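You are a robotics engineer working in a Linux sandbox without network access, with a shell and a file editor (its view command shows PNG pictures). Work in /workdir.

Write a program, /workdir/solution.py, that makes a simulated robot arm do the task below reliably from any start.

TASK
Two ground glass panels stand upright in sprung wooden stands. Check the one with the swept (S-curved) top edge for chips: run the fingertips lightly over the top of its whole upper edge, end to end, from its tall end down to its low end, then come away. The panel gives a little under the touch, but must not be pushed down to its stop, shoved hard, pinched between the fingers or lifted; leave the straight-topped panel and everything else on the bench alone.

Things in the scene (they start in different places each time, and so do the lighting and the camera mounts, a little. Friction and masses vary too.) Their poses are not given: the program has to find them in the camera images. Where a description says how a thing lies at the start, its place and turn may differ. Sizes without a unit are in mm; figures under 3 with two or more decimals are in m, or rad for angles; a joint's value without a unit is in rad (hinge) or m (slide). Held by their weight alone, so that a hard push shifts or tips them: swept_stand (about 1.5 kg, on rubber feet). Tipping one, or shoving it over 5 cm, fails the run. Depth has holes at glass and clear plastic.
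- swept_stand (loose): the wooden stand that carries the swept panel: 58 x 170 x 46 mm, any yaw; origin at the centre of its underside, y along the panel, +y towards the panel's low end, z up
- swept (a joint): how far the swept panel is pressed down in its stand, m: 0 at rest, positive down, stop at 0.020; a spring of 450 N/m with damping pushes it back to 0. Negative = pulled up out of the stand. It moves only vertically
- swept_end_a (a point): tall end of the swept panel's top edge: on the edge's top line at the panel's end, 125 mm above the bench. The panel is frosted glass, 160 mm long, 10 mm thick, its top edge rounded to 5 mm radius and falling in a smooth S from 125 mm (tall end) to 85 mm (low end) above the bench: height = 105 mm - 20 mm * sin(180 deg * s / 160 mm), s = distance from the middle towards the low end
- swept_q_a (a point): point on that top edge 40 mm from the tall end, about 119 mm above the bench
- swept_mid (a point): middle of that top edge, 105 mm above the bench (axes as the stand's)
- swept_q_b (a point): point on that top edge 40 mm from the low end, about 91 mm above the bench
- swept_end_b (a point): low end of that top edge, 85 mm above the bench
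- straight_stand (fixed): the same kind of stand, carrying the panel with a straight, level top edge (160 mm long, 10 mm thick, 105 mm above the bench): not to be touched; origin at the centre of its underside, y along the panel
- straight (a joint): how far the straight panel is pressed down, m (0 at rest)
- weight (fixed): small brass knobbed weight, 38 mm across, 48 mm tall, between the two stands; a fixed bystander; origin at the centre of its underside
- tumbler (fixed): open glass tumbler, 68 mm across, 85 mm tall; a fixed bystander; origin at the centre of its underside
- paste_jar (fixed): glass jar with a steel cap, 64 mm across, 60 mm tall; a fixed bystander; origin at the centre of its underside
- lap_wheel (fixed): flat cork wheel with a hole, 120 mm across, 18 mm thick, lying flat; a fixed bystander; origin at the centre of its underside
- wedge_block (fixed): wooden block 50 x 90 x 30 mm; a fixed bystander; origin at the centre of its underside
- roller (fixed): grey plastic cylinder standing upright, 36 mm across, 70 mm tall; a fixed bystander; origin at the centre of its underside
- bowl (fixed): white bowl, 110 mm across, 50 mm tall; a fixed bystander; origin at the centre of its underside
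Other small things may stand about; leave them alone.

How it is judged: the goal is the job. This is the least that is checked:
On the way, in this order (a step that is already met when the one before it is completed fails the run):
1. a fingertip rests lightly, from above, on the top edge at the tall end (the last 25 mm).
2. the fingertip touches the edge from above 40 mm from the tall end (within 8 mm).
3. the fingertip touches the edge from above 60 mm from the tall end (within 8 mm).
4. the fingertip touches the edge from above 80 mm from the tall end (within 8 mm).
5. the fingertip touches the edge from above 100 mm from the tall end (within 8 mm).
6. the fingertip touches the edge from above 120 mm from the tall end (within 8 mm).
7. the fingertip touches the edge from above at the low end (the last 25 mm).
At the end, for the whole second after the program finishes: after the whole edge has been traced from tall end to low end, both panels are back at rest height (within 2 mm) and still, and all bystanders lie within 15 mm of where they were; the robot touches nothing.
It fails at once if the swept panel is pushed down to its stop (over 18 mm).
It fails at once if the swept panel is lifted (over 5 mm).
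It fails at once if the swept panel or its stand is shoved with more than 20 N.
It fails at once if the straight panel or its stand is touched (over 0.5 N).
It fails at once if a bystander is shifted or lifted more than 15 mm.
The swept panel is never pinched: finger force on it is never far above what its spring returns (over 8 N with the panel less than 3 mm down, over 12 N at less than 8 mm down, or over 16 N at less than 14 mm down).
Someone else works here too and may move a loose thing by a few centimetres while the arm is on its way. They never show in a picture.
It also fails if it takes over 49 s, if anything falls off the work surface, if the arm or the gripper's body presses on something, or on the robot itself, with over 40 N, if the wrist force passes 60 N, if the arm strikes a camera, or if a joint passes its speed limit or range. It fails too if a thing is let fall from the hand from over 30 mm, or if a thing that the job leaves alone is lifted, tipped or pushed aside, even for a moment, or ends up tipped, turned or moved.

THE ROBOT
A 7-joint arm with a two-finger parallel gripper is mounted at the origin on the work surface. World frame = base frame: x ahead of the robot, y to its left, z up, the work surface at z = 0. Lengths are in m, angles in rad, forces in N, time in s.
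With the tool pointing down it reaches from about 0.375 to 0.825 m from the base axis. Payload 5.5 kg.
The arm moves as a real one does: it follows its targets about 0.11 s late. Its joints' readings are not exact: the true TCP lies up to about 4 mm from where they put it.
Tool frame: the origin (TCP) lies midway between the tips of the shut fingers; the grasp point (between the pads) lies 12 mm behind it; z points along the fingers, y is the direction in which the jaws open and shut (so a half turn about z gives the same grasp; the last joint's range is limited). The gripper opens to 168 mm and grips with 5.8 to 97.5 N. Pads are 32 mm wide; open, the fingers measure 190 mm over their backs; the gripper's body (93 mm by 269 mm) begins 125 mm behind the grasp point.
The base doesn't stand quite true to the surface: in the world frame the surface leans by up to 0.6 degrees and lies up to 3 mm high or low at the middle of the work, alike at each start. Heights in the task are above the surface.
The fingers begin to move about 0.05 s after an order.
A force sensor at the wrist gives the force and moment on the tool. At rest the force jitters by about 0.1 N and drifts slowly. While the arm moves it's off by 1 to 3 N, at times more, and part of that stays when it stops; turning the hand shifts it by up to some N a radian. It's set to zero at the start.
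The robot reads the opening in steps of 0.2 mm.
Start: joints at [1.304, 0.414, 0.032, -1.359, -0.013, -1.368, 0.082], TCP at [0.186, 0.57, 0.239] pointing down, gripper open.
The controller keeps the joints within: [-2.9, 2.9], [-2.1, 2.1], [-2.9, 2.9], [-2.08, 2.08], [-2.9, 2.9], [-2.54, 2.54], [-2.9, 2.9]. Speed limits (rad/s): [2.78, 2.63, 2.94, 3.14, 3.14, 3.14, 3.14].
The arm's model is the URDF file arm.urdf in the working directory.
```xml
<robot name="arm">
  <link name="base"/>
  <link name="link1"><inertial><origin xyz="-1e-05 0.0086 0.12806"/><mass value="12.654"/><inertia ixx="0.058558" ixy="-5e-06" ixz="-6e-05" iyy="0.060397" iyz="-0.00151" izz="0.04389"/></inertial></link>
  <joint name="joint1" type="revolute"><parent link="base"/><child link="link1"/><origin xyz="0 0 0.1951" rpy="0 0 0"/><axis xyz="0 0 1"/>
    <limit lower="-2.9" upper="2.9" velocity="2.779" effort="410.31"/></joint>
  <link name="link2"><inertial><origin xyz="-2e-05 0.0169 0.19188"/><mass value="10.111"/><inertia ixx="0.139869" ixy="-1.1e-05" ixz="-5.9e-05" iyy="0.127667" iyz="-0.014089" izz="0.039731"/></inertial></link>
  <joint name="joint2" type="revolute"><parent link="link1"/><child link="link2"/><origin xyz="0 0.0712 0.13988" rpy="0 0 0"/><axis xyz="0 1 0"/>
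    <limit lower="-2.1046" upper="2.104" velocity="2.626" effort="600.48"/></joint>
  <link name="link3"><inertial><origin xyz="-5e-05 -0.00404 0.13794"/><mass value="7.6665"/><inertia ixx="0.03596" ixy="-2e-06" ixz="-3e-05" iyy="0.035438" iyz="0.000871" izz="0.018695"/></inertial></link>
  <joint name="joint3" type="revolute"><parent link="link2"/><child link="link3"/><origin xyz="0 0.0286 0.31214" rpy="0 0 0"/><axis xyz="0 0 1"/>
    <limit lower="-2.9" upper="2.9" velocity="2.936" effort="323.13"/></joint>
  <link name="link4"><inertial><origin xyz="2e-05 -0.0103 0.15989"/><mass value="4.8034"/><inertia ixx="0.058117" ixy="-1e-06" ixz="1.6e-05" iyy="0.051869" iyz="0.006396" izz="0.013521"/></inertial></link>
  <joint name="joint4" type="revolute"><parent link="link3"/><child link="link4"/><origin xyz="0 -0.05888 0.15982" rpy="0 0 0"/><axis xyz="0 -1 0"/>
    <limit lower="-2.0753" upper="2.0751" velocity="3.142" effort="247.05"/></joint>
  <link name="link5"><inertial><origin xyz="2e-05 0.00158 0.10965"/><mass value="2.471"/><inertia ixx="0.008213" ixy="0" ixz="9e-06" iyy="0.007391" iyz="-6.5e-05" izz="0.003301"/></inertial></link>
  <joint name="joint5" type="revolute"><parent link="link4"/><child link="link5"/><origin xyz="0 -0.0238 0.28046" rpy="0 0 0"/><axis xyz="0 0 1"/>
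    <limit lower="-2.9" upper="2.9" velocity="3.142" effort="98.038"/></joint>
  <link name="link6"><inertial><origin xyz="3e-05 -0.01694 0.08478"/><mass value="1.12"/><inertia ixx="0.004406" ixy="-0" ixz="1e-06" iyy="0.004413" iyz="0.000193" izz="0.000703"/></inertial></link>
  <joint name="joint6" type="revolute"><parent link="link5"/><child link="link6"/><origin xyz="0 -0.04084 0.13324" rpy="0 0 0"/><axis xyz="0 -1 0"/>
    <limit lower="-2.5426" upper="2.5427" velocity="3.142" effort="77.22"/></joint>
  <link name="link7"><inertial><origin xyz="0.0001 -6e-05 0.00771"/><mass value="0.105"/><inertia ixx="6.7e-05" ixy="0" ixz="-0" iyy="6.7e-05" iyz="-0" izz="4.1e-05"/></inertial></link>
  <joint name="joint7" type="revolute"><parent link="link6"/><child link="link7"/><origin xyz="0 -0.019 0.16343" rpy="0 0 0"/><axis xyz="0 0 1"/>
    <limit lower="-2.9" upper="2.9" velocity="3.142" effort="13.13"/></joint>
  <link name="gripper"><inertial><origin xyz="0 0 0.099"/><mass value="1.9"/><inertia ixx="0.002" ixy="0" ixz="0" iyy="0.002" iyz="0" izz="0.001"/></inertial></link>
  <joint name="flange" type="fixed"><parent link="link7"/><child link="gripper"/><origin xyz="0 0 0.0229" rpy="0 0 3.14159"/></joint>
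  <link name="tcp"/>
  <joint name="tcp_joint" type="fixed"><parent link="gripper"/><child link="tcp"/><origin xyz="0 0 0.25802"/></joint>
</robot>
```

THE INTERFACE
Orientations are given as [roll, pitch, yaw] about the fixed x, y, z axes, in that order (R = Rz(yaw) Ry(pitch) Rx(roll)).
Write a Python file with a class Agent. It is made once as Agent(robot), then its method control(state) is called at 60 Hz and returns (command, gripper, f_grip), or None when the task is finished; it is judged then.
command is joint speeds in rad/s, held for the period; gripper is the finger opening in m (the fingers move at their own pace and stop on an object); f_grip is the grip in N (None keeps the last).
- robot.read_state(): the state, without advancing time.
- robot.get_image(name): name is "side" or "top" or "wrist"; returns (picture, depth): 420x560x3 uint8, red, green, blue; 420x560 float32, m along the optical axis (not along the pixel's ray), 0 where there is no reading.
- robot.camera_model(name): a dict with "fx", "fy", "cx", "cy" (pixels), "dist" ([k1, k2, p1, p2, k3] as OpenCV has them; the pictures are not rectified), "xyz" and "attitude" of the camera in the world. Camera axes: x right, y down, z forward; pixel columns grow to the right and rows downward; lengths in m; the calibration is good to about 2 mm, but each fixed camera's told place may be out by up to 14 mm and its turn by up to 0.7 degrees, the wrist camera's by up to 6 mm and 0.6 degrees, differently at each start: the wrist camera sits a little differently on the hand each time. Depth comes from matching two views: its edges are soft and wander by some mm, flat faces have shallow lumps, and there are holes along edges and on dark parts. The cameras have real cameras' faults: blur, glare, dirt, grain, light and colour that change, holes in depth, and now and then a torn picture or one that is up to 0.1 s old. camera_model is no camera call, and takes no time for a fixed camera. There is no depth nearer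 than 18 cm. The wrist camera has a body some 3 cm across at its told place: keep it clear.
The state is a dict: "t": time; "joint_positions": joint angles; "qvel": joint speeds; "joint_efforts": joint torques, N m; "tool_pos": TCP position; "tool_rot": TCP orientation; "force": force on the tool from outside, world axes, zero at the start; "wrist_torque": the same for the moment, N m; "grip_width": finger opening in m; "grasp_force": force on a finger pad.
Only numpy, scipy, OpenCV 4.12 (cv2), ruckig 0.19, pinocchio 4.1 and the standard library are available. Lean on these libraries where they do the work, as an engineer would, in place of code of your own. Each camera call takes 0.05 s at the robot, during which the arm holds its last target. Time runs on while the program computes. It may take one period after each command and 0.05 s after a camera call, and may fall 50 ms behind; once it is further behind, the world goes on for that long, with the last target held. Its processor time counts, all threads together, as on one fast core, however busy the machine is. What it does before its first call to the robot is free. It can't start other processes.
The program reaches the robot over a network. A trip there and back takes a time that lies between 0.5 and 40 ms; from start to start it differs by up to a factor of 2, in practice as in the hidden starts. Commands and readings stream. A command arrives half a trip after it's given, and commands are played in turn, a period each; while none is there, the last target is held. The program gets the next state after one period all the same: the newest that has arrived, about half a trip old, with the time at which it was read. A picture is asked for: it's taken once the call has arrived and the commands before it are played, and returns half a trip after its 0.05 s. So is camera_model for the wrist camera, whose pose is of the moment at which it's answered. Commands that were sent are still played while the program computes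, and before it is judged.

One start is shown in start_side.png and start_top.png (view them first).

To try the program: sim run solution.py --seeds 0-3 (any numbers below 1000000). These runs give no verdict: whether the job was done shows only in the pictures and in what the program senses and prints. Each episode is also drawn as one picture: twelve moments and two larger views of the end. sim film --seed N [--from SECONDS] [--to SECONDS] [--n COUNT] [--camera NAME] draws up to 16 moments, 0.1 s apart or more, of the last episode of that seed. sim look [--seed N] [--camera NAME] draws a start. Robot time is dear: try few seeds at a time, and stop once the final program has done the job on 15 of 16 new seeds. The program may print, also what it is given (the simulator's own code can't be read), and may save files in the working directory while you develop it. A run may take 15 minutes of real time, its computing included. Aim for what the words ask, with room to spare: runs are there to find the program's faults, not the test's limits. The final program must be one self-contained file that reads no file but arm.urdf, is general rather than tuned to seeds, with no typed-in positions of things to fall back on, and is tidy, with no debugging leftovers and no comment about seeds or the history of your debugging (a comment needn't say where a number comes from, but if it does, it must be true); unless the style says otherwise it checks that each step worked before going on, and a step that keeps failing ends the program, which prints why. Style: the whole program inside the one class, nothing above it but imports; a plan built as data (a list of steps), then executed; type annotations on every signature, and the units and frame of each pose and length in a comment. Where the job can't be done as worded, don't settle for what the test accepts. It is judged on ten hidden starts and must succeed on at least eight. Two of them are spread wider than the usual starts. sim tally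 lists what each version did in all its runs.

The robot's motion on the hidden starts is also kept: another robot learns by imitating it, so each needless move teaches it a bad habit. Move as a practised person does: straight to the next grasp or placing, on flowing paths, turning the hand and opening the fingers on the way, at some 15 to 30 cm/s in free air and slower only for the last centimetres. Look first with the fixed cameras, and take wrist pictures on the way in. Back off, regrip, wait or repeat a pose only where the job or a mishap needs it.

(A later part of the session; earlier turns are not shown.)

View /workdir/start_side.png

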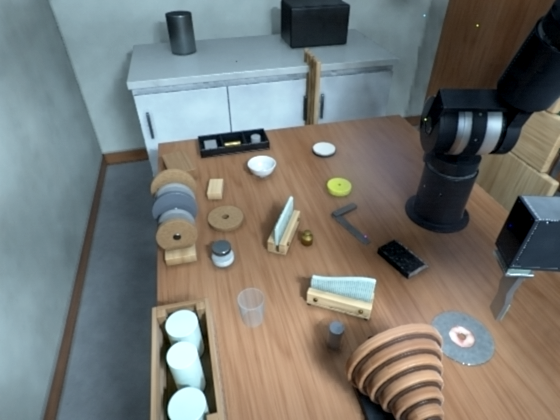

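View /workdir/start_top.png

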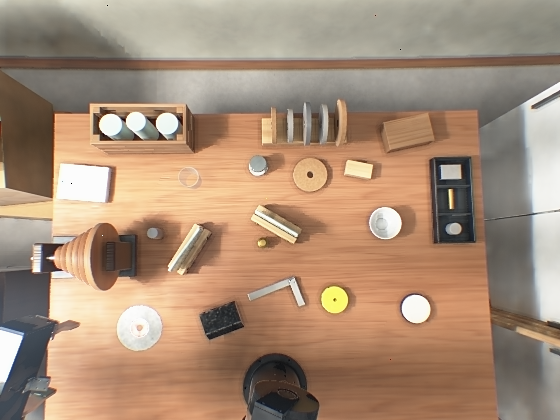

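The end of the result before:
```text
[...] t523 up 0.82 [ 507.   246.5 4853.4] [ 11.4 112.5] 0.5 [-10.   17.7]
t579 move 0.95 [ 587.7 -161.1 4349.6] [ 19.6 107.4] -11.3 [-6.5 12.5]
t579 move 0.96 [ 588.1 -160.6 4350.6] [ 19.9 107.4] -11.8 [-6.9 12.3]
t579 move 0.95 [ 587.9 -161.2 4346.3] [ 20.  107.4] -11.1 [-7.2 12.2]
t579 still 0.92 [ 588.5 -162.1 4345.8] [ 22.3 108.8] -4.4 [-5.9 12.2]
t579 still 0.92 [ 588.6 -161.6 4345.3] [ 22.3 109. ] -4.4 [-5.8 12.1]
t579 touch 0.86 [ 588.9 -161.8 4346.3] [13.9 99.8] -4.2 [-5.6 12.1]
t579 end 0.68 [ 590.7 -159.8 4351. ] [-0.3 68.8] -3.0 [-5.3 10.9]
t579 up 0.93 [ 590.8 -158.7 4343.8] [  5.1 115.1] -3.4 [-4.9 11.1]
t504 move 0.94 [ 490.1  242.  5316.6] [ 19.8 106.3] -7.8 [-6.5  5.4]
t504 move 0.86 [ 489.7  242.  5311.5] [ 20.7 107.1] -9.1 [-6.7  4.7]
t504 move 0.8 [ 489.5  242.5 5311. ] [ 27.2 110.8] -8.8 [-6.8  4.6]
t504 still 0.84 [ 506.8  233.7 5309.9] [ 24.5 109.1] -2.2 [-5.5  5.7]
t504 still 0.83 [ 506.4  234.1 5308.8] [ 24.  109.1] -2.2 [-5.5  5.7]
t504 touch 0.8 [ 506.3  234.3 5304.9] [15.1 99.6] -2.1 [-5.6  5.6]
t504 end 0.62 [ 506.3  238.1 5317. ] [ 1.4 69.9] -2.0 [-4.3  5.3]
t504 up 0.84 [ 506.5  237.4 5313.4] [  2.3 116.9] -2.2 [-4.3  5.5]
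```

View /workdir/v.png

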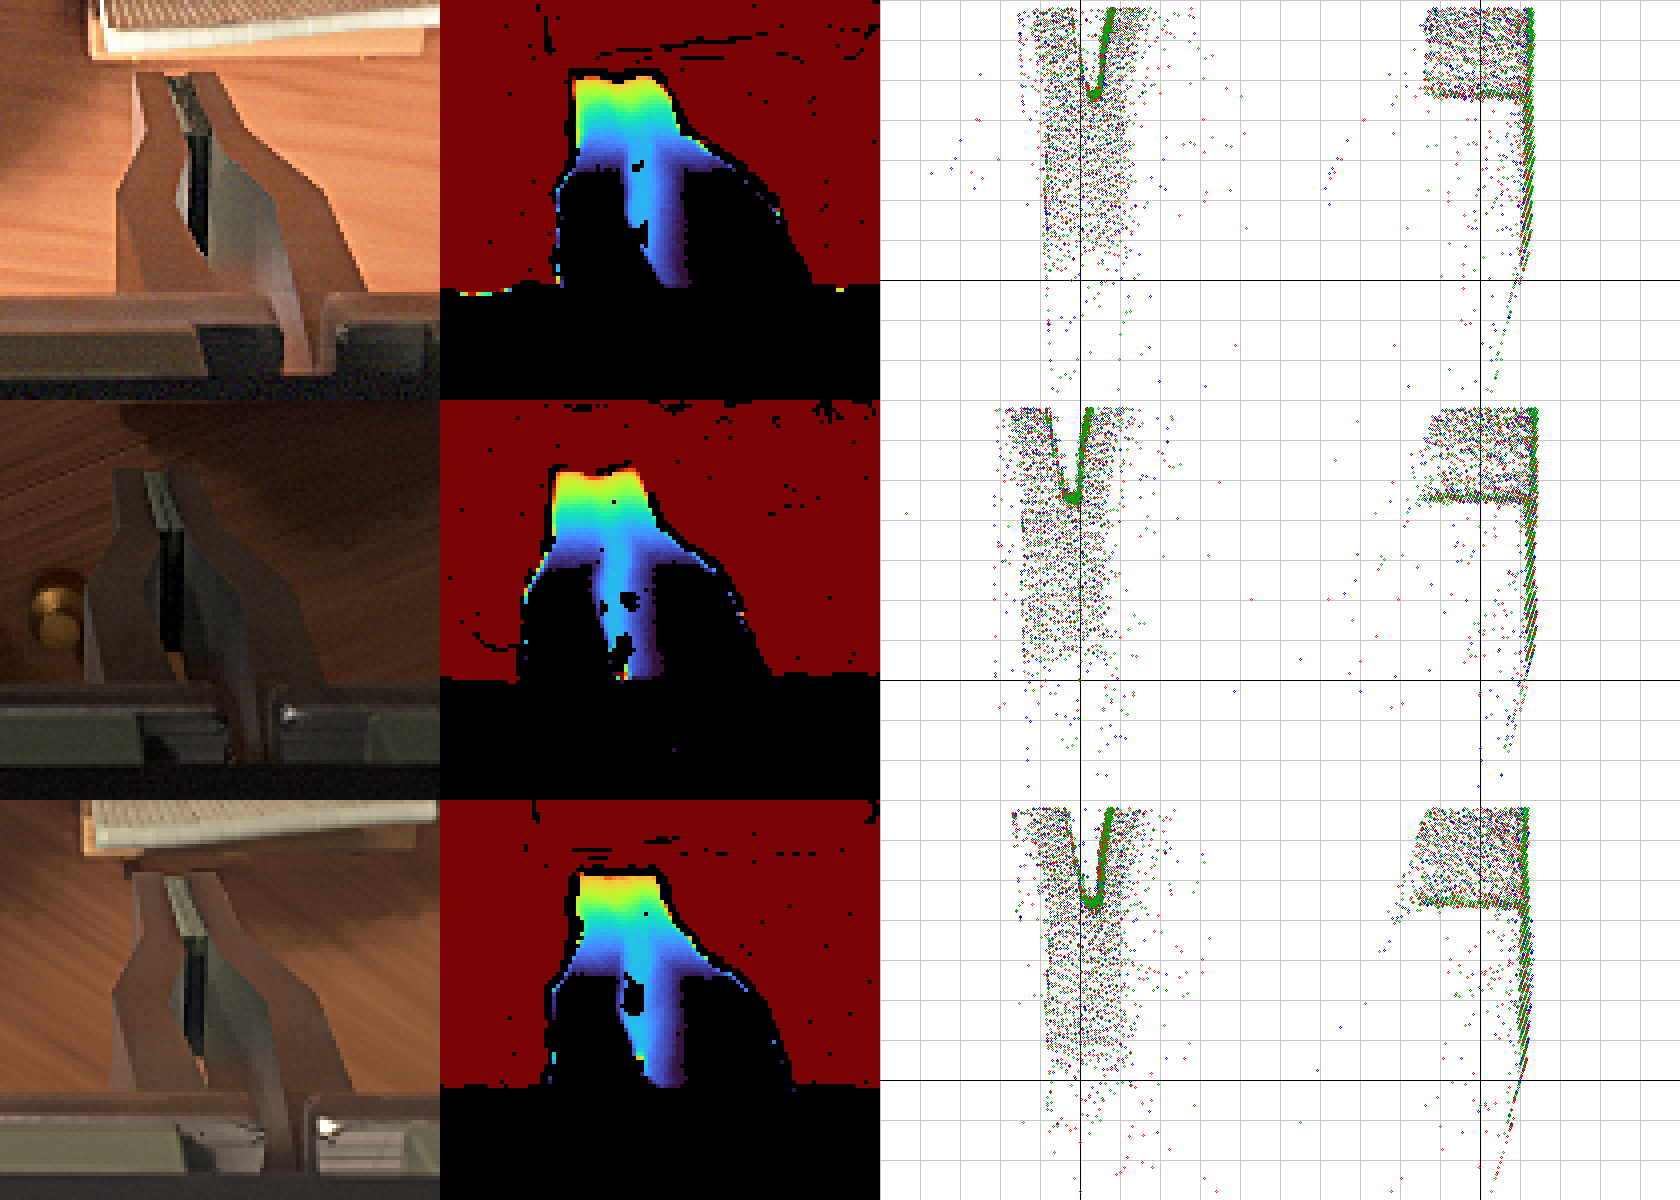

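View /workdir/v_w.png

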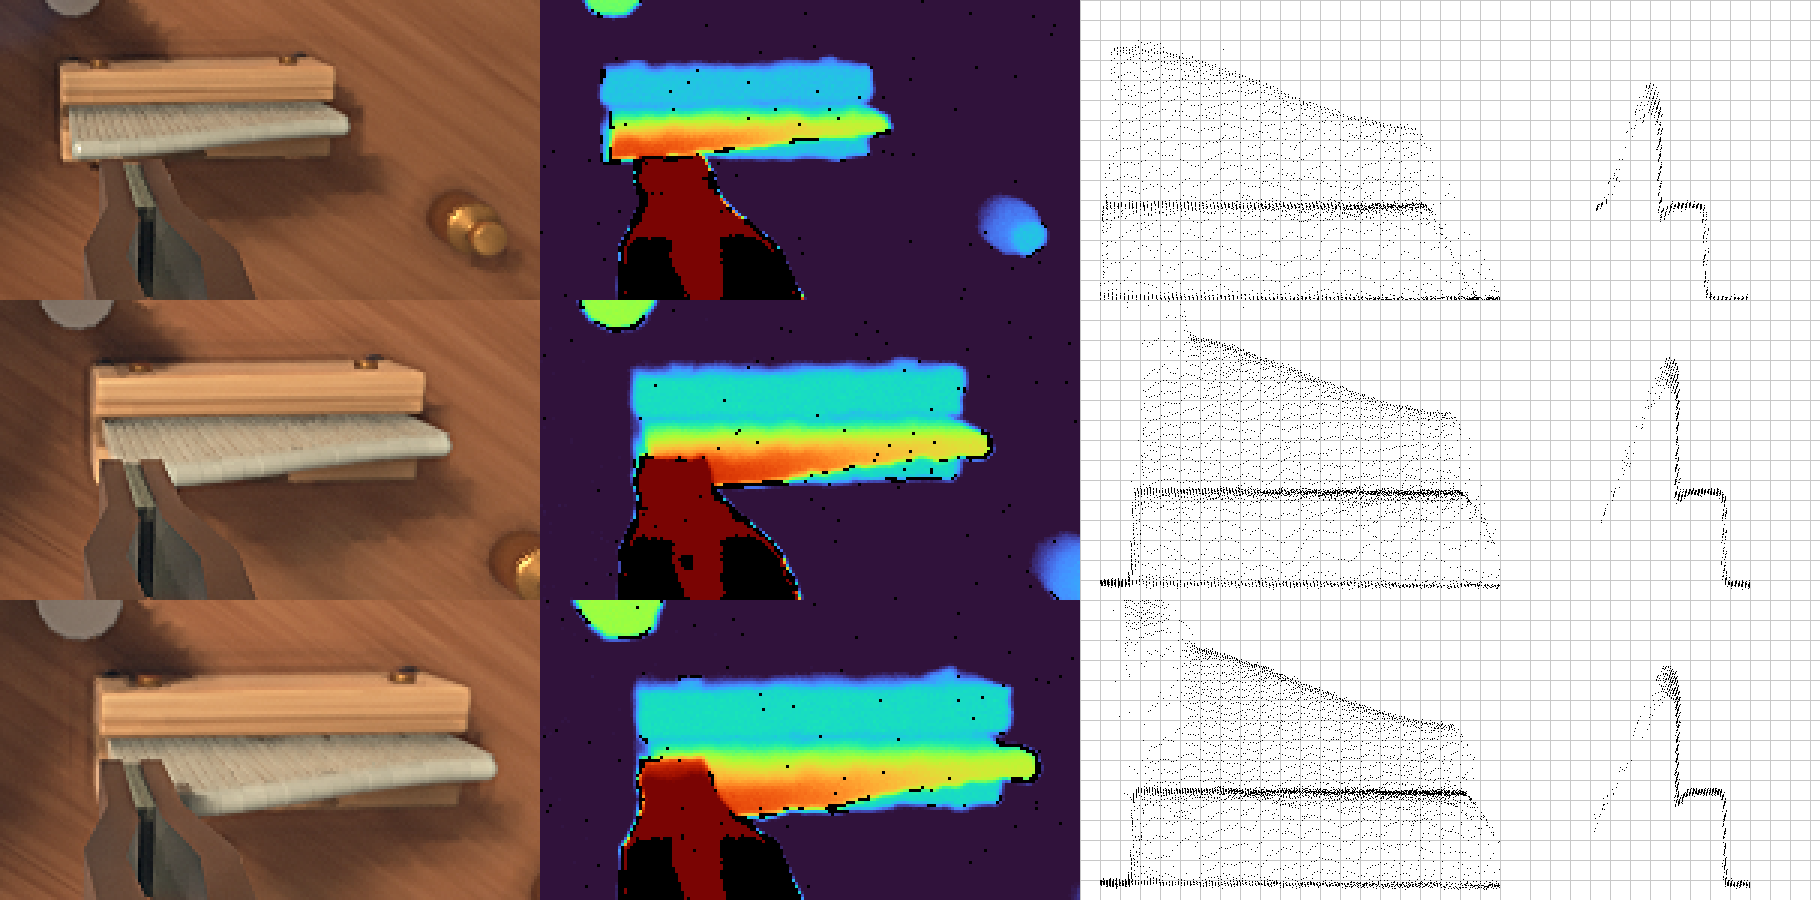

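```bash
cd /workdir; cat > solution.py <<'E'
from typing import Any, Callable, Generator, Iterator, NamedTuple, Optional

import cv2
import numpy as np
import pinocchio as pin
from ruckig import ControlInterface, InputParameter, OutputParameter, Ruckig
from scipy.interpolate import BSpline
from scipy.optimize import least_squares, lsq_linear
from scipy.stats import theilslopes


class Agent:
    """Runs the shut fingertips along the swept panel's top edge, tall end to low end.

    Units are m, rad, N and s. Poses and points:
      stand pose  [x, y, z, heading], world frame: the centre of the stand's underside
                  and the direction from the panel's tall end to its low end.
      hand pose   [x, y, z, yaw, roll], world frame: the TCP, and the tool's turn about
                  the vertical and about its own x axis (roll 0 points straight down).
      s, t        stand frame: along the panel towards its low end, and across it.
      levelled    points [x, y, h]: world x and y, and the height above the bench.
    The pads' width is held across the panel, which forgives a sideways error.
    """

    Array = np.ndarray
    Motion = Generator[np.ndarray, None, Optional[str]]  # yields rad/s; returns a fault or None

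    class Step(NamedTuple):
        """One entry of the plan, and the step to go back to should it fail."""
        name: str
        action: Callable[[], Generator]
        resume: str

    class Sighting(NamedTuple):
        """A stand as fitted in one depth picture."""
        pose: np.ndarray  # stand pose, world frame
        sweep: float  # m, half the fall of the top edge along the heading

    DT = 1 / 60  # s
    MAX_FAULTS = 3

    # Panel and stand, m, stand frame.
    PANEL_HALF = (0.080, 0.005)  # along s, across t
    STAND_HALF = (0.085, 0.029)  # along s, across t
    STAND_HEIGHT = 0.046
    EDGE_HEIGHT = 0.105  # at the middle
    SWEEP = 0.020  # rise of the tall end over the middle
    SPRING = 450.0  # N/m

    # Hand, m, tool frame.
    TIP_HALF = (0.016, 0.010)  # shut fingertips, along x and y
    BODY_HALF = (0.047, 0.135)  # gripper body, along x and y
    BODY_BACK = 0.137  # from the TCP back to the body
    GRIP = 10.0  # N

    # Arm.
    JOINT_RANGE = np.array([2.9, 2.1, 2.9, 2.08, 2.9, 2.54, 2.9]) - 0.03  # rad, either way
    JOINT_SPEED = 2.0  # rad/s
    REACH = (0.44, 0.85)  # m from the base axis: least while travelling, most searched

    # Motion; a gap is the length of path left to the edge.
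    TRAVEL_SPEED = 0.27  # m/s
    TOUCH_SPEED = 0.018  # m/s
    STROKE_SPEED = 0.040  # m/s
    TURN_SPEED = 1.0  # rad/s, mean
    LOOK_GAPS = (0.115, 0.030)  # m, where wrist pictures are taken
    FEEL_GAP = 0.016  # m, where the slow final descent begins
    STROKE = (-0.075, 0.083)  # m, s of the TCP; the tips overhang both ends
    PRESS = 2.2  # N, on the edge
    PRESS_RANGE = (0.5, 6.0)  # N, outside which the touch has gone wrong

    # Search for stands.
    CELL = 0.005  # m, height-map cell
    HEADINGS = np.arange(18) * np.pi / 18  # rad, world frame

    def __init__(self, robot: Any) -> None:
        cv2.setNumThreads(1)
        self.model = pin.buildModelFromUrdf("arm.urdf")
        self.data = self.model.createData()
        self.tcp = self.model.getFrameId("tcp")
        self.templates = [self.stand_template(heading) for heading in self.HEADINGS]

        self.robot = robot
        self.state = robot.read_state()
        self.joints = np.array(self.state["joint_positions"])  # rad, as commanded
        tool = self.tool_pose(self.joints)
        # Hand pose as commanded, world frame.
        self.hand = np.r_[tool.translation, pin.rpy.matrixToRpy(tool.rotation)[2], 0.0]
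        models = {name: robot.camera_model(name) for name in ("top", "side", "wrist")}
        self.rays = {name: self.pixel_rays(model) for name, model in models.items()}
        # Camera poses: the fixed ones in the world frame, the wrist one in the tool frame.
        self.cameras = {
            name: pin.SE3(pin.rpy.rpyToMatrix(np.array(model["attitude"])), np.array(model["xyz"]))
            for name, model in models.items()}
        self.cameras["wrist"] = tool.inverse() * self.cameras["wrist"]

        self.stand = np.zeros(4)  # stand pose of the swept panel, world frame; set by survey
        self.obstacles = np.zeros((0, 3))  # m, levelled
        self.lean = 0.0  # rad, of the hand back towards the tall end
        self.tip_error = np.zeros(3)  # m, tool frame: where the wrist camera puts the TCP
        self.forces: list[float] = []  # N, world z, one per period
        self.tare = 0.0  # N, world z, read just before the touch

        plan = [
            self.Step("survey", self.survey, resume="survey"),
            self.Step("land", self.land, resume="land"),
            self.Step("rest", self.rest, resume="land"),
            self.Step("stroke", self.stroke, resume="land"),
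            self.Step("leave", self.leave, resume="leave"),
        ]
        self.program = self.execute(plan)

    def control(self, state: dict) -> Optional[tuple[Array, float, float]]:
        """Return joint speeds (rad/s), finger opening (m) and grip (N), or None at the end."""
        self.state = state
        self.forces.append(float(state["force"][2]))
        command = next(self.program, None)
        return None if command is None else (command, 0.0, self.GRIP)

    def execute(self, plan: list[Step]) -> Iterator[Array]:
        """Run the steps in turn; after a fault get clear and go back, or give up."""
        names = [step.name for step in plan]
        index = faults = 0
        while index < len(plan):
            step = plan[index]
            fault = yield from step.action()
            if fault is None:
                index += 1
                continue
            faults += 1
            print(f"{step.name} failed: {fault}")
            if step.resume == "land":
                yield from self.rise()
            if faults == self.MAX_FAULTS:
                print(f"Stopping after {faults} faults; the last was: {fault}")
                return
            index = names.index(step.resume)
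        print("Traced the swept edge from its tall end to its low end.")

    # ------------------------------------------------------------------ steps

    def survey(self) -> Motion:
        """Pick out the swept panel and its tall end with the fixed cameras."""
        top, bench = self.level(self.fixed_cloud("top"))
        side, side_bench = self.level(self.fixed_cloud("side"))
        swept = []
        for score, guess in self.match_stands(top, np.zeros(2), self.REACH[1], None, 3):
            first = self.fit_stand(top, bench, guess) if score > 0.75 else None
            if first is None:
                continue
            views = [first]
            second = self.find_near(side, side_bench, first.pose, 0.05)
            if second is not None:
                views.append(second)
            sweep = np.mean([view.sweep for view in views])
            if abs(abs(sweep) - self.SWEEP) < self.SWEEP / 2:
                pose = np.mean([view.pose for view in views], axis=0)
                swept.append(pose + [0, 0, 0, np.pi * (sweep < 0)])
        if len(swept) != 1:
            yield from self.hold(0.2)
            return f"saw {len(swept)} swept panels"
        self.stand = swept[0]

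        # Points on the robot's own base, arm and fingers are not obstacles.
        on_fingers = (np.linalg.norm(top[:, :2] - self.hand[:2], axis=1) < 0.15) & (top[:, 2] > 0.2)
        on_arm = (np.hypot(top[:, 0], top[:, 1]) < 0.2) | (top[:, 2] > self.hand[2] + 0.1)
        self.obstacles = top[(top[:, 2] > 0.1) & ~on_fingers & ~on_arm]
        self.lean = min((0.0, 0.25), key=self.body_intrusions)
        return None

    def land(self) -> Motion:
        """Swing over to the tall end, correct by wrist pictures, and descend until it is felt."""
        start, goal = self.hand, self.hand_on_edge(self.STROKE[0], self.lean)
        gaps, path = self.route(start[:3], goal[:3])
        gap = gaps[-1]
        turn = goal[3:] - start[3:]
        turn_length = max(gap - self.LOOK_GAPS[0], 0.03)  # m of path
        cruise = min(self.TRAVEL_SPEED, self.TURN_SPEED * turn_length / max(abs(turn[0]), 0.01))
        pace = self.smoother([1.0], [0.7], [5.0])
        pace[1].control_interface = ControlInterface.Velocity
        # Correction to the planned hand pose, world frame.
        shift = self.smoother([0.1, 0.1, 0.03, 0.8], [0.4, 0.4, 0.15, 3.0], [3.0, 3.0, 1.0, 20.0])
        looks, misses, next_look = list(self.LOOK_GAPS), 0, 0.0
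        deadline = self.state["t"] + 12.0

        while gap > -0.020 and self.state["t"] < deadline:
            if looks and gap < looks[0] and self.state["t"] > next_look:
                seen = self.wrist_look()
                next_look = self.state["t"] + 0.25
                if seen is None:
                    misses += 1
                    if misses == 4:
                        return "the wrist camera cannot find the stand"
                else:
                    moved = np.linalg.norm(seen[:2] - self.stand[:2]) > 0.012
                    self.stand = seen
                    wanted = self.hand_on_edge(self.STROKE[0], self.lean, goal[3])
                    shift[1].target_position = (wanted - goal)[:4].tolist()
                    if len(looks) > 1 or not moved:  # a late surprise is looked at once more
                        looks.pop(0)

            # Slow down towards the edge, and stay above it until the aim is certain.
            speed = np.clip(self.TOUCH_SPEED + 2.0 * (gap - self.FEEL_GAP), self.TOUCH_SPEED, cruise)
            offset = self.advance(shift)
            if looks or np.linalg.norm((shift[1].target_position - offset)[:2]) > 0.005:
                speed = min(speed, 4.0 * max(gap - self.FEEL_GAP, 0.0))
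            pace[1].target_velocity = [speed]
            travelled = self.advance(pace)[0]
            gap = gaps[-1] - travelled
            position = [np.interp(gap, gaps, axis) for axis in path.T]
            angles = start[3:] + turn * self.ease(travelled / turn_length)
            yield self.drive(np.r_[position, angles] + np.r_[offset, 0.0])

            if np.linalg.norm(self.state["force"]) > 15.0:
                return "met something on the way"
            if gap < self.FEEL_GAP and not looks:
                self.tare = float(np.median(self.forces[-45:-8]))
                if self.press(4) > 0.9:
                    yield from self.hold(0.2)
                    if self.press(6) > 0.9:
                        return None
        return "did not feel the edge"

    def rest(self) -> Motion:
        """Settle to a light touch, and check that the tips lie on the tall end."""
        seen = self.wrist_look()
        if seen is not None:
            s, t = self.to_stand(self.hand, seen)
            if abs(s - self.STROKE[0]) > 0.008 or abs(t) > 0.010:
                self.stand = seen
                return "the fingertips are not on the tall end"
        excess = np.clip((self.press(6) - self.PRESS) / self.SPRING, -0.003, 0.003)  # m
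        yield from self.glide(self.hand + [0, 0, excess, 0, 0], 0.35)
        if not self.PRESS_RANGE[0] < self.press(6) < self.PRESS_RANGE[1]:
            return f"the touch reads {self.press(6):.1f} N"
        return None

    def stroke(self) -> Motion:
        """Follow the edge's known curve, trimming the height to keep the touch light."""
        offset = self.hand - self.hand_on_edge(self.STROKE[0], self.lean)  # m, rad, world frame
        trim = 0.0  # m, world z
        along = self.smoother([self.STROKE_SPEED], [0.15], [1.0])
        length = self.STROKE[1] - self.STROKE[0]
        along[1].target_position = [length]
        travelled = 0.0
        while travelled < length - 1e-5:
            travelled = self.advance(along)[0]
            trim += 2.0 * self.DT * (self.press(4) - self.PRESS) / self.SPRING
            trim = float(np.clip(trim, -0.004, 0.003))
            hand = self.hand_on_edge(self.STROKE[0] + travelled, self.lean)
            yield self.drive(hand + offset + [0, 0, trim, 0, 0])
            if not self.PRESS_RANGE[0] < self.press(10) < self.PRESS_RANGE[1]:
                return f"the touch reads {self.press(10):.1f} N, {travelled * 1e3:.0f} mm along"
        return None

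    def leave(self) -> Motion:
        """Lift off, and check that the hand has come clear of the panel."""
        yield from self.rise()
        yield from self.hold(0.2)
        if self.state["tool_pos"][2] < self.stand[2] + self.EDGE_HEIGHT + self.SWEEP + 0.03:
            return "the hand has not risen"
        if abs(self.press(6)) > self.PRESS_RANGE[1]:
            return "the hand still feels a force"
        return None

    # ----------------------------------------------------------------- motion

    def press(self, periods: int) -> float:
        """Upward force on the fingertips (N), averaged over the last few periods."""
        return float(np.mean(self.forces[-periods:])) - self.tare

    def edge_height(self, s: Array) -> Array:
        """Height of the swept edge above the bench (m) at s (m, stand frame)."""
        return self.EDGE_HEIGHT - self.SWEEP * np.sin(np.pi / 2 * s / self.PANEL_HALF[0])

    def hand_on_edge(self, s: float, lean: float, near_yaw: Optional[float] = None) -> Array:
        """Hand pose (world frame) with the tips just touching the edge and the TCP over s (m)."""
        x, y, z, heading = self.stand
        xy = np.array([x + s * np.cos(heading), y + s * np.sin(heading)])
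        sole = np.linspace(-1, 1, 21) * self.TIP_HALF[1]  # m, along the tips' underside
        under = s + sole * np.cos(lean)
        heights = self.edge_height(under) - sole * np.sin(lean)
        z += heights[np.abs(under) <= self.PANEL_HALF[0]].max()
        if near_yaw is None:  # of the two possible yaws, take the one the base's swing favours
            swing = np.arctan2(xy[1], xy[0]) - np.arctan2(self.hand[1], self.hand[0])
            near_yaw = self.hand[3] + 0.75 * swing
        half_turns = np.round((near_yaw - heading + np.pi / 2) / np.pi)
        return np.r_[xy, z, heading + (half_turns - 0.5) * np.pi, lean * (-1) ** half_turns]

    def body_intrusions(self, lean: float) -> int:
        """Count obstacle points that the gripper's body would come near during the stroke."""
        count = 0
        for s in np.linspace(*self.STROKE, 5):
            hand = self.hand_on_edge(s, lean)
            local = (self.obstacles + [0, 0, self.stand[2]] - hand[:3]) @ self.hand_rotation(hand)
            beneath = (np.abs(local[:, :2]) < np.add(self.BODY_HALF, 0.04)).all(axis=1)
            count += np.count_nonzero(beneath & (local[:, 2] < 0.015 - self.BODY_BACK))
        return count

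    def route(self, start: Array, goal: Array) -> tuple[Array, Array]:
        """Arch from start over the obstacles and vertically down through goal (m, world frame).

        Returns rising gaps (m, negative past the goal) and the path's point at each.
        """
        chord = goal[:2] - start[:2]
        relative = self.obstacles[:, :2] - start[:2]
        share = np.clip(relative @ chord / max(chord @ chord, 1e-9), 0, 1)
        in_way = np.linalg.norm(relative - np.outer(share, chord), axis=1) < 0.10
        height = max(self.obstacles[in_way, 2].max(initial=0.0) + 0.05, goal[2] + 0.14)
        points = [start]
        for share in (0.15, 0.55):
            xy = start[:2] + share * chord
            least = min(self.REACH[0], np.linalg.norm(goal[:2]) + np.linalg.norm(chord) / 4)
            points.append(np.r_[xy * max(1.0, least / np.linalg.norm(xy)), height])
        points += [np.r_[goal[:2], height], goal + [0, 0, 0.07], goal + [0, 0, 0.035], goal]
        spline = BSpline([0, 0, 0, 0, 0.5, 0.8, 0.9, 1, 1, 1, 1], np.array(points), 3)
        beyond = 0.030  # m
        path = np.vstack([goal - [0, 0, beyond], spline(np.linspace(1, 0, 600))])
        lengths = np.linalg.norm(np.diff(path, axis=0), axis=1)
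        return np.r_[0.0, np.cumsum(lengths)] - beyond, path

    def rise(self) -> Iterator[Array]:
        """Lift the hand straight up, well clear of the panel."""
        clear = self.stand[2] + self.EDGE_HEIGHT + self.SWEEP + 0.06  # m, world z
        lift = max(clear - self.hand[2], 0.02)
        yield from self.glide(self.hand + [0, 0, lift, 0, 0], 0.85)

    def glide(self, goal: Array, duration: float) -> Iterator[Array]:
        """Move in a straight line to a hand pose (world frame) in duration (s)."""
        start, periods = self.hand, round(duration / self.DT)
        for period in range(1, periods + 1):
            yield self.drive(start + (goal - start) * self.ease(period / periods))

    def hold(self, duration: float) -> Iterator[Array]:
        """Keep the hand where it is for duration (s)."""
        yield from self.glide(self.hand, duration)

    def drive(self, hand: Array) -> Array:
        """Joint speeds (rad/s) that take the target to a hand pose (world frame) in one period.

        Position outweighs orientation, so at a joint limit the hand tilts and stays on its path.
        """
        self.hand = hand
        tool = self.tool_pose(self.joints)
        error = np.r_[hand[:3] - tool.translation, pin.log3(self.hand_rotation(hand) @ tool.rotation.T)]
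        jacobian = pin.computeFrameJacobian(
            self.model, self.data, self.joints, self.tcp, pin.LOCAL_WORLD_ALIGNED)
        weights = np.array([1, 1, 1, 0.05, 0.05, 0.05])
        damping = 1e-3 * np.diag([1, 1, 3, 1, 3, 1, 1])
        most = self.JOINT_SPEED * self.DT
        bounds = (np.maximum(-most, 0.2 * (-self.JOINT_RANGE - self.joints)),
                  np.minimum(most, 0.2 * (self.JOINT_RANGE - self.joints)))
        step = lsq_linear(np.vstack([weights[:, None] * jacobian, damping]),
                          np.r_[weights * error, np.zeros(7)], bounds, method="bvls").x
        self.joints = self.joints + step
        return step / self.DT

    def tool_pose(self, joints: Array) -> pin.SE3:
        """The tool frame in the world frame for joint angles (rad)."""
        pin.framesForwardKinematics(self.model, self.data, joints)
        return self.data.oMf[self.tcp].copy()

    @staticmethod
    def hand_rotation(hand: Array) -> Array:
        """The tool's axes in the world frame for a hand pose."""
        return pin.rpy.rpyToMatrix(np.pi + hand[4], 0.0, hand[3])

    @staticmethod
    def ease(share: float) -> float:
        """Blend from 0 to 1, starting and ending at rest."""
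        return float(1 - np.cos(np.pi * np.clip(share, 0, 1))) / 2

    def smoother(self, speed: list[float], acceleration: list[float], jerk: list[float]) -> tuple:
        """A jerk-limited generator at rest at zero: (ruckig, its input, its output)."""
        axes = len(speed)
        request = InputParameter(axes)
        request.current_position = request.target_position = [0.0] * axes
        request.max_velocity, request.max_acceleration, request.max_jerk = speed, acceleration, jerk
        return Ruckig(axes, self.DT), request, OutputParameter(axes)

    @staticmethod
    def advance(smoother: tuple) -> Array:
        """Step a smoother by one period and return its position."""
        generator, request, output = smoother
        generator.update(request, output)
        output.pass_to_input(request)
        return np.array(output.new_position)

    # ----------------------------------------------------------------- vision

    @staticmethod
    def pixel_rays(model: dict) -> Array:
        """Each pixel's ray at unit depth, camera frame."""
        matrix = np.array([[model["fx"], 0, model["cx"]], [0, model["fy"], model["cy"]], [0, 0, 1]])
        pixels = np.dstack(np.meshgrid(np.arange(560.0), np.arange(420.0)))
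        xy = cv2.undistortPoints(pixels.reshape(-1, 1, 2), matrix, np.array(model["dist"]))
        return np.dstack([xy.reshape(pixels.shape), np.ones(pixels.shape[:2])])

    def unproject(self, name: str, depth: Array, pixels: Array) -> Array:
        """The masked pixels as points (m) in the frame in which the camera's pose is kept."""
        camera = self.cameras[name]
        return (self.rays[name][pixels] * depth[pixels, None]) @ camera.rotation.T + camera.translation

    def fixed_cloud(self, name: str) -> Array:
        """A fixed camera's points (m, world frame), less those strung across big depth steps."""
        depth = self.robot.get_image(name)[1]
        behind = cv2.dilate(depth, np.ones((3, 3), np.uint8)) - depth
        return self.unproject(name, depth, (depth > 0) & (behind < 0.10))

    def wrist_look(self) -> Optional[Array]:
        """The swept stand's pose (world frame) from a wrist picture, or None if it is not seen."""
        before = self.state
        depth = self.robot.get_image("wrist")[1]
        after = self.robot.read_state()
        taken = after["t"] - 0.05  # s
        tool = self.tool_pose(np.array([
            np.interp(taken, [before["t"], after["t"]], pair)
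            for pair in zip(before["joint_positions"], after["joint_positions"])]))

        # The shut fingers show where the camera really sits on the hand.
        near = (depth > 0) & (depth < np.linalg.norm(self.cameras["wrist"].translation))
        points = self.unproject("wrist", depth, near)
        on_fingers = (np.abs(points[:, :2]) < 0.04).all(axis=1) & (points[:, 2] < -0.012)
        pads = points[on_fingers & (points[:, 2] > -0.038)]
        if len(pads) > 80 and after["grip_width"] < 0.003:
            front = np.percentile(pads[:, 0], 70)
            sides = np.percentile(pads[pads[:, 0] > front - 0.003, 1], [10, 90])
            self.tip_error[:2] = np.clip([front - self.TIP_HALF[0], sides.mean()], -0.01, 0.01)
        fingers = np.zeros(depth.shape, np.uint8)
        fingers[near] = on_fingers

        pixels = (depth > 0) & (cv2.dilate(fingers, np.ones((13, 13), np.uint8)) == 0)
        pixels[1::2] = pixels[:, 1::2] = False
        points = self.unproject("wrist", depth, pixels) - self.tip_error
        points = points @ tool.rotation.T + tool.translation
        points = points[np.linalg.norm(points[:, :2] - self.stand[:2], axis=1) < 0.22]
        if np.count_nonzero(np.abs(points[:, 2]) < 0.04) < 500:
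            return None
        seen = self.find_near(*self.level(points), self.stand, 0.08)
        return None if seen is None else seen.pose

    def level(self, points: Array) -> tuple[Array, Array]:
        """Level points (m, world frame); also return the bench as z = [x, y, 1] @ bench."""
        low = points[(np.abs(points[:, 2]) < 0.04) & (np.hypot(*points[:, :2].T) < self.REACH[1])][::5]
        design = np.c_[low[:, :2], np.ones(len(low))]
        bench = np.array([0.0, 0.0, np.median(low[:, 2])])
        for tolerance in (0.020, 0.010, 0.006, 0.005):  # m
            flat = np.abs(low[:, 2] - design @ bench) < tolerance
            bench = np.linalg.lstsq(design[flat], low[flat, 2], rcond=None)[0]
        return np.c_[points[:, :2], points[:, 2] - points[:, :2] @ bench[:2] - bench[2]], bench

    @staticmethod
    def to_stand(points: Array, pose: Array) -> tuple[Array, Array]:
        """The s and t (m, stand frame) of world points; pose begins x, y and ends in heading."""
        cos, sin = np.cos(pose[-1]), np.sin(pose[-1])
        relative = points[..., :2] - pose[:2]
        return relative @ [cos, sin], relative @ [-sin, cos]

    def stand_template(self, heading: float) -> list[Array]:
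        """Kernels for the bare bench round a stand, its wooden shoulders and its panel."""
        grid = np.moveaxis(np.mgrid[-23:24, -23:24], 0, -1) * self.CELL
        s, t = np.abs(self.to_stand(grid, np.array([0.0, 0.0, heading])))  # m
        masks = [(s < 0.105) & (t < 0.050) & ((s > 0.093) | (t > 0.037)),
                 (s < 0.080) & (t > 0.012) & (t < 0.027),
                 (s < 0.075) & (t < 0.005)]
        return [(mask / mask.sum() / len(masks)).astype(np.float32) for mask in masks]

    def match_stands(self, points: Array, centre: Array, radius: float, heading: Optional[float],
                     count: int) -> list[tuple[float, Array]]:
        """The best (score, [x, y, heading]) within radius (m) of centre (m, world frame).

        Points are levelled. Given a heading (rad), only those close to it are tried.
        """
        half = radius + 0.12  # m
        size = int(2 * half / self.CELL)
        cells = np.floor((points[:, :2] - centre + half) / self.CELL).astype(int)
        inside = ((cells >= 0) & (cells < size)).all(axis=1)
        heights = np.full((size, size), -1.0)
        np.maximum.at(heights, tuple(cells[inside].T), points[inside, 2])
        layers = [((heights > low) & (heights <= high)).astype(np.float32)
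                  for low, high in ((-0.020, 0.022), (0.022, 0.075), (0.065, 0.140))]  # m

        headings, tried = self.HEADINGS, np.arange(len(self.HEADINGS))
        if heading is not None:
            headings = heading + (headings - heading + np.pi / 2) % np.pi - np.pi / 2
            tried = np.flatnonzero(np.abs(headings - heading) < 0.55)
        scores = np.array([sum(cv2.filter2D(layer, -1, kernel)
                               for layer, kernel in zip(layers, self.templates[k])) for k in tried])
        grid = np.moveaxis(np.mgrid[:size, :size] + 0.5, 0, -1) * self.CELL - half + centre
        scores[:, np.linalg.norm(grid - centre, axis=-1) > radius] = 0
        matches = []
        for _ in range(count):
            k, i, j = np.unravel_index(scores.argmax(), scores.shape)
            matches.append((float(scores[k, i, j]), np.r_[grid[i, j], headings[tried[k]]]))
            scores[:, np.linalg.norm(grid - grid[i, j], axis=-1) < 0.07] = 0
        return matches

    def find_near(self, points: Array, bench: Array, pose: Array, radius: float) -> Optional[Sighting]:
        """Find a stand in levelled points within radius (m) of a stand pose (world frame)."""
        score, guess = self.match_stands(points, pose[:2], radius, pose[3], 1)[0]
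        return self.fit_stand(points, bench, guess) if score > 0.55 else None

    def fit_stand(self, points: Array, bench: Array, guess: Array) -> Optional[Sighting]:
        """Fit stand and panel to levelled points, from a guess [x, y, heading] (world frame)."""
        s, t = self.to_stand(points, guess)
        points = points[(np.abs(s) < 0.11) & (np.abs(t) < 0.05) & (np.abs(points[:, 2] - 0.08) < 0.06)]
        if len(points) < 150:
            return None
        boxes = np.array([[*self.STAND_HALF, self.STAND_HEIGHT],
                          [*self.PANEL_HALF, self.EDGE_HEIGHT + self.SWEEP]])

        def distances(pose: np.ndarray) -> np.ndarray:
            """Signed distance (m) of each point from the two boxes."""
            over = np.vstack([np.abs(self.to_stand(points, pose)), points[:, 2]]) - boxes[:, :, None]
            outside = np.linalg.norm(np.maximum(over, 0), axis=1)
            return (outside + np.minimum(over.max(axis=1), 0)).min(axis=0)

        fit = least_squares(distances, guess, loss="cauchy", f_scale=0.004, x_scale=[1, 1, 15], max_nfev=15)
        s, t = self.to_stand(points, fit.x)
        outline = []  # (m, m): s and the edge's height there
        for station in np.linspace(-0.06, 0.06, 9):
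            heights = points[(np.abs(s - station) < 0.0075) & (np.abs(t) < 0.014), 2]
            if len(heights) > 3 and heights.max() > 0.065:
                outline.append((station, np.sort(heights)[-3:].mean()))
        if len(outline) < 5 or np.mean(np.abs(fit.fun) < 0.008) < 0.6:
            return None
        stations, heights = np.array(outline).T
        sweep = self.SWEEP * theilslopes(heights, self.edge_height(stations))[0]
        return self.Sighting(np.r_[fit.x[:2], np.r_[fit.x[:2], 1.0] @ bench, fit.x[2]], float(sweep))
E
cat > dbg_tail.py <<'E'

import pickle,time
Base=Agent
class Agent(Base):
    def __init__(s,r):
        s.log=[];s.pics=[];s.ev=[]
        class R:
            def __getattr__(_,n): return getattr(r,n)
            def get_image(_,n):
                x=r.get_image(n);s.pics.append((n,x,s.state));return x
        super().__init__(R())
    def fit_stand(s,*a):
        x=super().fit_stand(*a)
        if s.lean==0 and not s.stand.any(): print(' fit',None if x is None else ((x.pose*1e3).round().tolist(),round(x.sweep*1e3,1)))
        return x
    def wrist_look(s):
        t=time.process_time();x=super().wrist_look()
        print(f" look t={s.state['t']:.2f} z={s.state['tool_pos'][2]:.3f}",None if x is None else ((x-s.stand)*1e3).round(1),'tip',(s.tip_error[:2]*1e3).round(1),f'{time.process_time()-t:.3f}s',None if x is None else (np.array(s.to_stand(s.hand,x))*1e3).round(1));return x
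    def stroke(s):
        i=len(s.forces);h=s.hand-s.hand_on_edge(s.STROKE[0],s.lean);t0=s.state['t']
        r=yield from super().stroke()
        f=np.convolve(np.array(s.forces[i:])-s.tare,np.ones(6)/6,'valid');s.ev=[i,len(s.forces)]
        print(f" stroke t={t0:.1f}-{s.state['t']:.1f} dz={h[2]*1e3:.1f} lean={s.lean} tare={s.tare:.2f} F {f.min():.2f}..{f.max():.2f} trim={(s.hand-s.hand_on_edge(s.STROKE[1],s.lean)-h)[2]*1e3:.1f}")
        s.robot.get_image('wrist') if ENDPIC else 0
        return r
    def control(s,st):
        s.log.append(np.r_[st['t'],st['tool_pos'],s.hand[:3],st['force'],st['joint_positions']])
        c=super().control(st)
        if c is None:
            n=f'data/r{int(s.stand[0]*1e3)}_{int(s.stand[1]*1e3)}.pkl';print(' ',n,f'endF {s.press(6):.2f}')
            pickle.dump(dict(log=np.array(s.log),pics=s.pics,stand=s.stand,tare=s.tare,ev=s.ev),open(n,'wb'))
        return c
ENDPIC=True
E
cat solution.py dbg_tail.py > dbg.py; sim run dbg.py --seeds 0-3
```

```text
seed 0: ran (12.02 s, 0.47 s of it while the program computed)
  peaks (forces smoothed over 0.04 s; joint_speed as a share of its limit): {'wrist_N': 5.16, 'joint_speed': 0.21}
  printed:
     fit ([591.0, -236.0, 4.0, -34.0], 0.7)
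     fit ([579.0, -236.0, -14.0, -15.0], -1.5)
     fit ([523.0, 247.0, 8.0, 1707.0], -18.6)
     fit ([508.0, 242.0, -8.0, 1700.0], -20.1)
     look t=2.37 z=0.257 [-6.1  0.7 -2.1  3. ] tip [-3.5  1.5] 0.022s [-78.6   1.3]
     look t=3.12 z=0.159 [ 0.7 -0.2  0.6  1.1] tip [-3.6  1.6] 0.023s [-75.3  -0.6]
     look t=4.88 z=0.121 [-0.   0.1  0.1  3.7] tip [-3.6  1.9] 0.026s [-74.9   0.3]
     stroke t=5.3-9.6 dz=-4.7 lean=0.0 tare=0.01 F 1.65..3.43 trim=0.2
    Traced the swept edge from its tall end to its low end.
      data/r509_244.pkl endF 0.11
seed 1: ran (13.39 s, 0.48 s of it while the program computed)
  peaks (forces smoothed over 0.04 s; joint_speed as a share of its limit): {'wrist_N': 4.38, 'joint_speed': 0.19}
  printed:
     fit ([580.0, -152.0, -15.0, 1188.0], -17.9)
     fit ([588.0, -176.0, -4.0, 1193.0], -22.6)
     fit ([578.0, 132.0, -11.0, 1115.0], 2.6)
     fit ([586.0, 106.0, -4.0, 1086.0], -0.3)
     look t=3.76 z=0.242 [ 6.2 -0.7  4.6 16.7] tip [-3.  -3.7] 0.027s [-80.3 -14.1]
     look t=4.51 z=0.156 [ 0.3 -1.9  0.5 -2.3] tip [-3.3 -3.6] 0.027s [-76.7  -1.2]
     look t=6.26 z=0.118 [-0.4 -0.4  0.2 -2.1] tip [-3.  -3.2] 0.024s [-75.5   0.1]
     stroke t=6.7-11.0 dz=-4.5 lean=0.0 tare=0.08 F 1.21..3.32 trim=0.5
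    Traced the swept edge from its tall end to its low end.
      data/r590_-166.pkl endF -0.06
seed 2: ran (11.97 s, 0.48 s of it while the program computed)
  peaks (forces smoothed over 0.04 s; joint_speed as a share of its limit): {'wrist_N': 4.17, 'joint_speed': 0.17}; upsets: ['swept_stand was moved 19 mm at 2.8 s']
  printed:
     fit ([506.0, -149.0, 12.0, 1707.0], -3.1)
     fit ([509.0, -130.0, -7.0, 1717.0], -0.1)
     fit ([505.0, 250.0, 15.0, 2159.0], -17.4)
     fit ([510.0, 256.0, -3.0, 2175.0], -20.0)
     look t=2.27 z=0.264 [-14.6  -6.4  -8.1  -1. ] tip [-4.7  1.3] 0.020s [-79.3  13.9]
     look t=3.04 z=0.159 [16.8 -9.3  0.3  0.2] tip [-4.6  0.9] 0.024s [-92.1  -8.6]
     look t=3.31 z=0.148 [0.1 0.  0.  2. ] tip [-4.6  1. ] 0.021s [-87.   -6.5]
     look t=4.84 z=0.121 [-0.2  0.2  0.1  2.2] tip [-4.5  1.7] 0.024s [-74.7   0.2]
     stroke t=5.2-9.6 dz=-4.2 lean=0.0 tare=0.25 F 1.58..2.75 trim=-0.7
    Traced the swept edge from its tall end to its low end.
      data/r509_236.pkl endF -0.32
seed 3: ran (14.41 s, 0.46 s of it while the program computed)
  peaks (forces smoothed over 0.04 s; joint_speed as a share of its limit): {'wrist_N': 5.25, 'joint_speed': 0.21}; upsets: ['swept_stand was moved 25 mm at 3.9 s']
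  printed:
     fit ([464.0, 133.0, 4.0, 2322.0], -0.1)
     fit ([465.0, 145.0, 5.0, 2336.0], -0.4)
     fit ([584.0, -278.0, 4.0, 2053.0], 16.6)
     fit ([583.0, -267.0, 7.0, 2044.0], 20.3)
     look t=4.53 z=0.256 [-14.5  31.8  -6.   37.4] tip [-0.2 -0.6] 0.023s [-96.4   4.6]
     look t=5.28 z=0.161 [-0.3 -0.2 -0.  -3. ] tip [ 0.2 -0.2] 0.029s [-75.   -0.6]
     look t=7.27 z=0.118 [-1.   2.4  0.1 -2. ] tip [-0.  -0.3] 0.025s [-77.5   0.1]
     stroke t=7.7-12.0 dz=-9.3 lean=0.0 tare=-0.11 F 1.75..3.56 trim=1.3
    Traced the swept edge from its tall end to its low end.
      data/r568_-240.pkl endF -0.27
seed 0 drawn, picture: /workdir/pics/film_13_0.png
seed 1 drawn, picture: /workdir/pics/film_13_1.png
seed 2 drawn, picture: /workdir/pics/film_13_2.png
seed 3 drawn, picture: /workdir/pics/film_13_3.png
4 run
```

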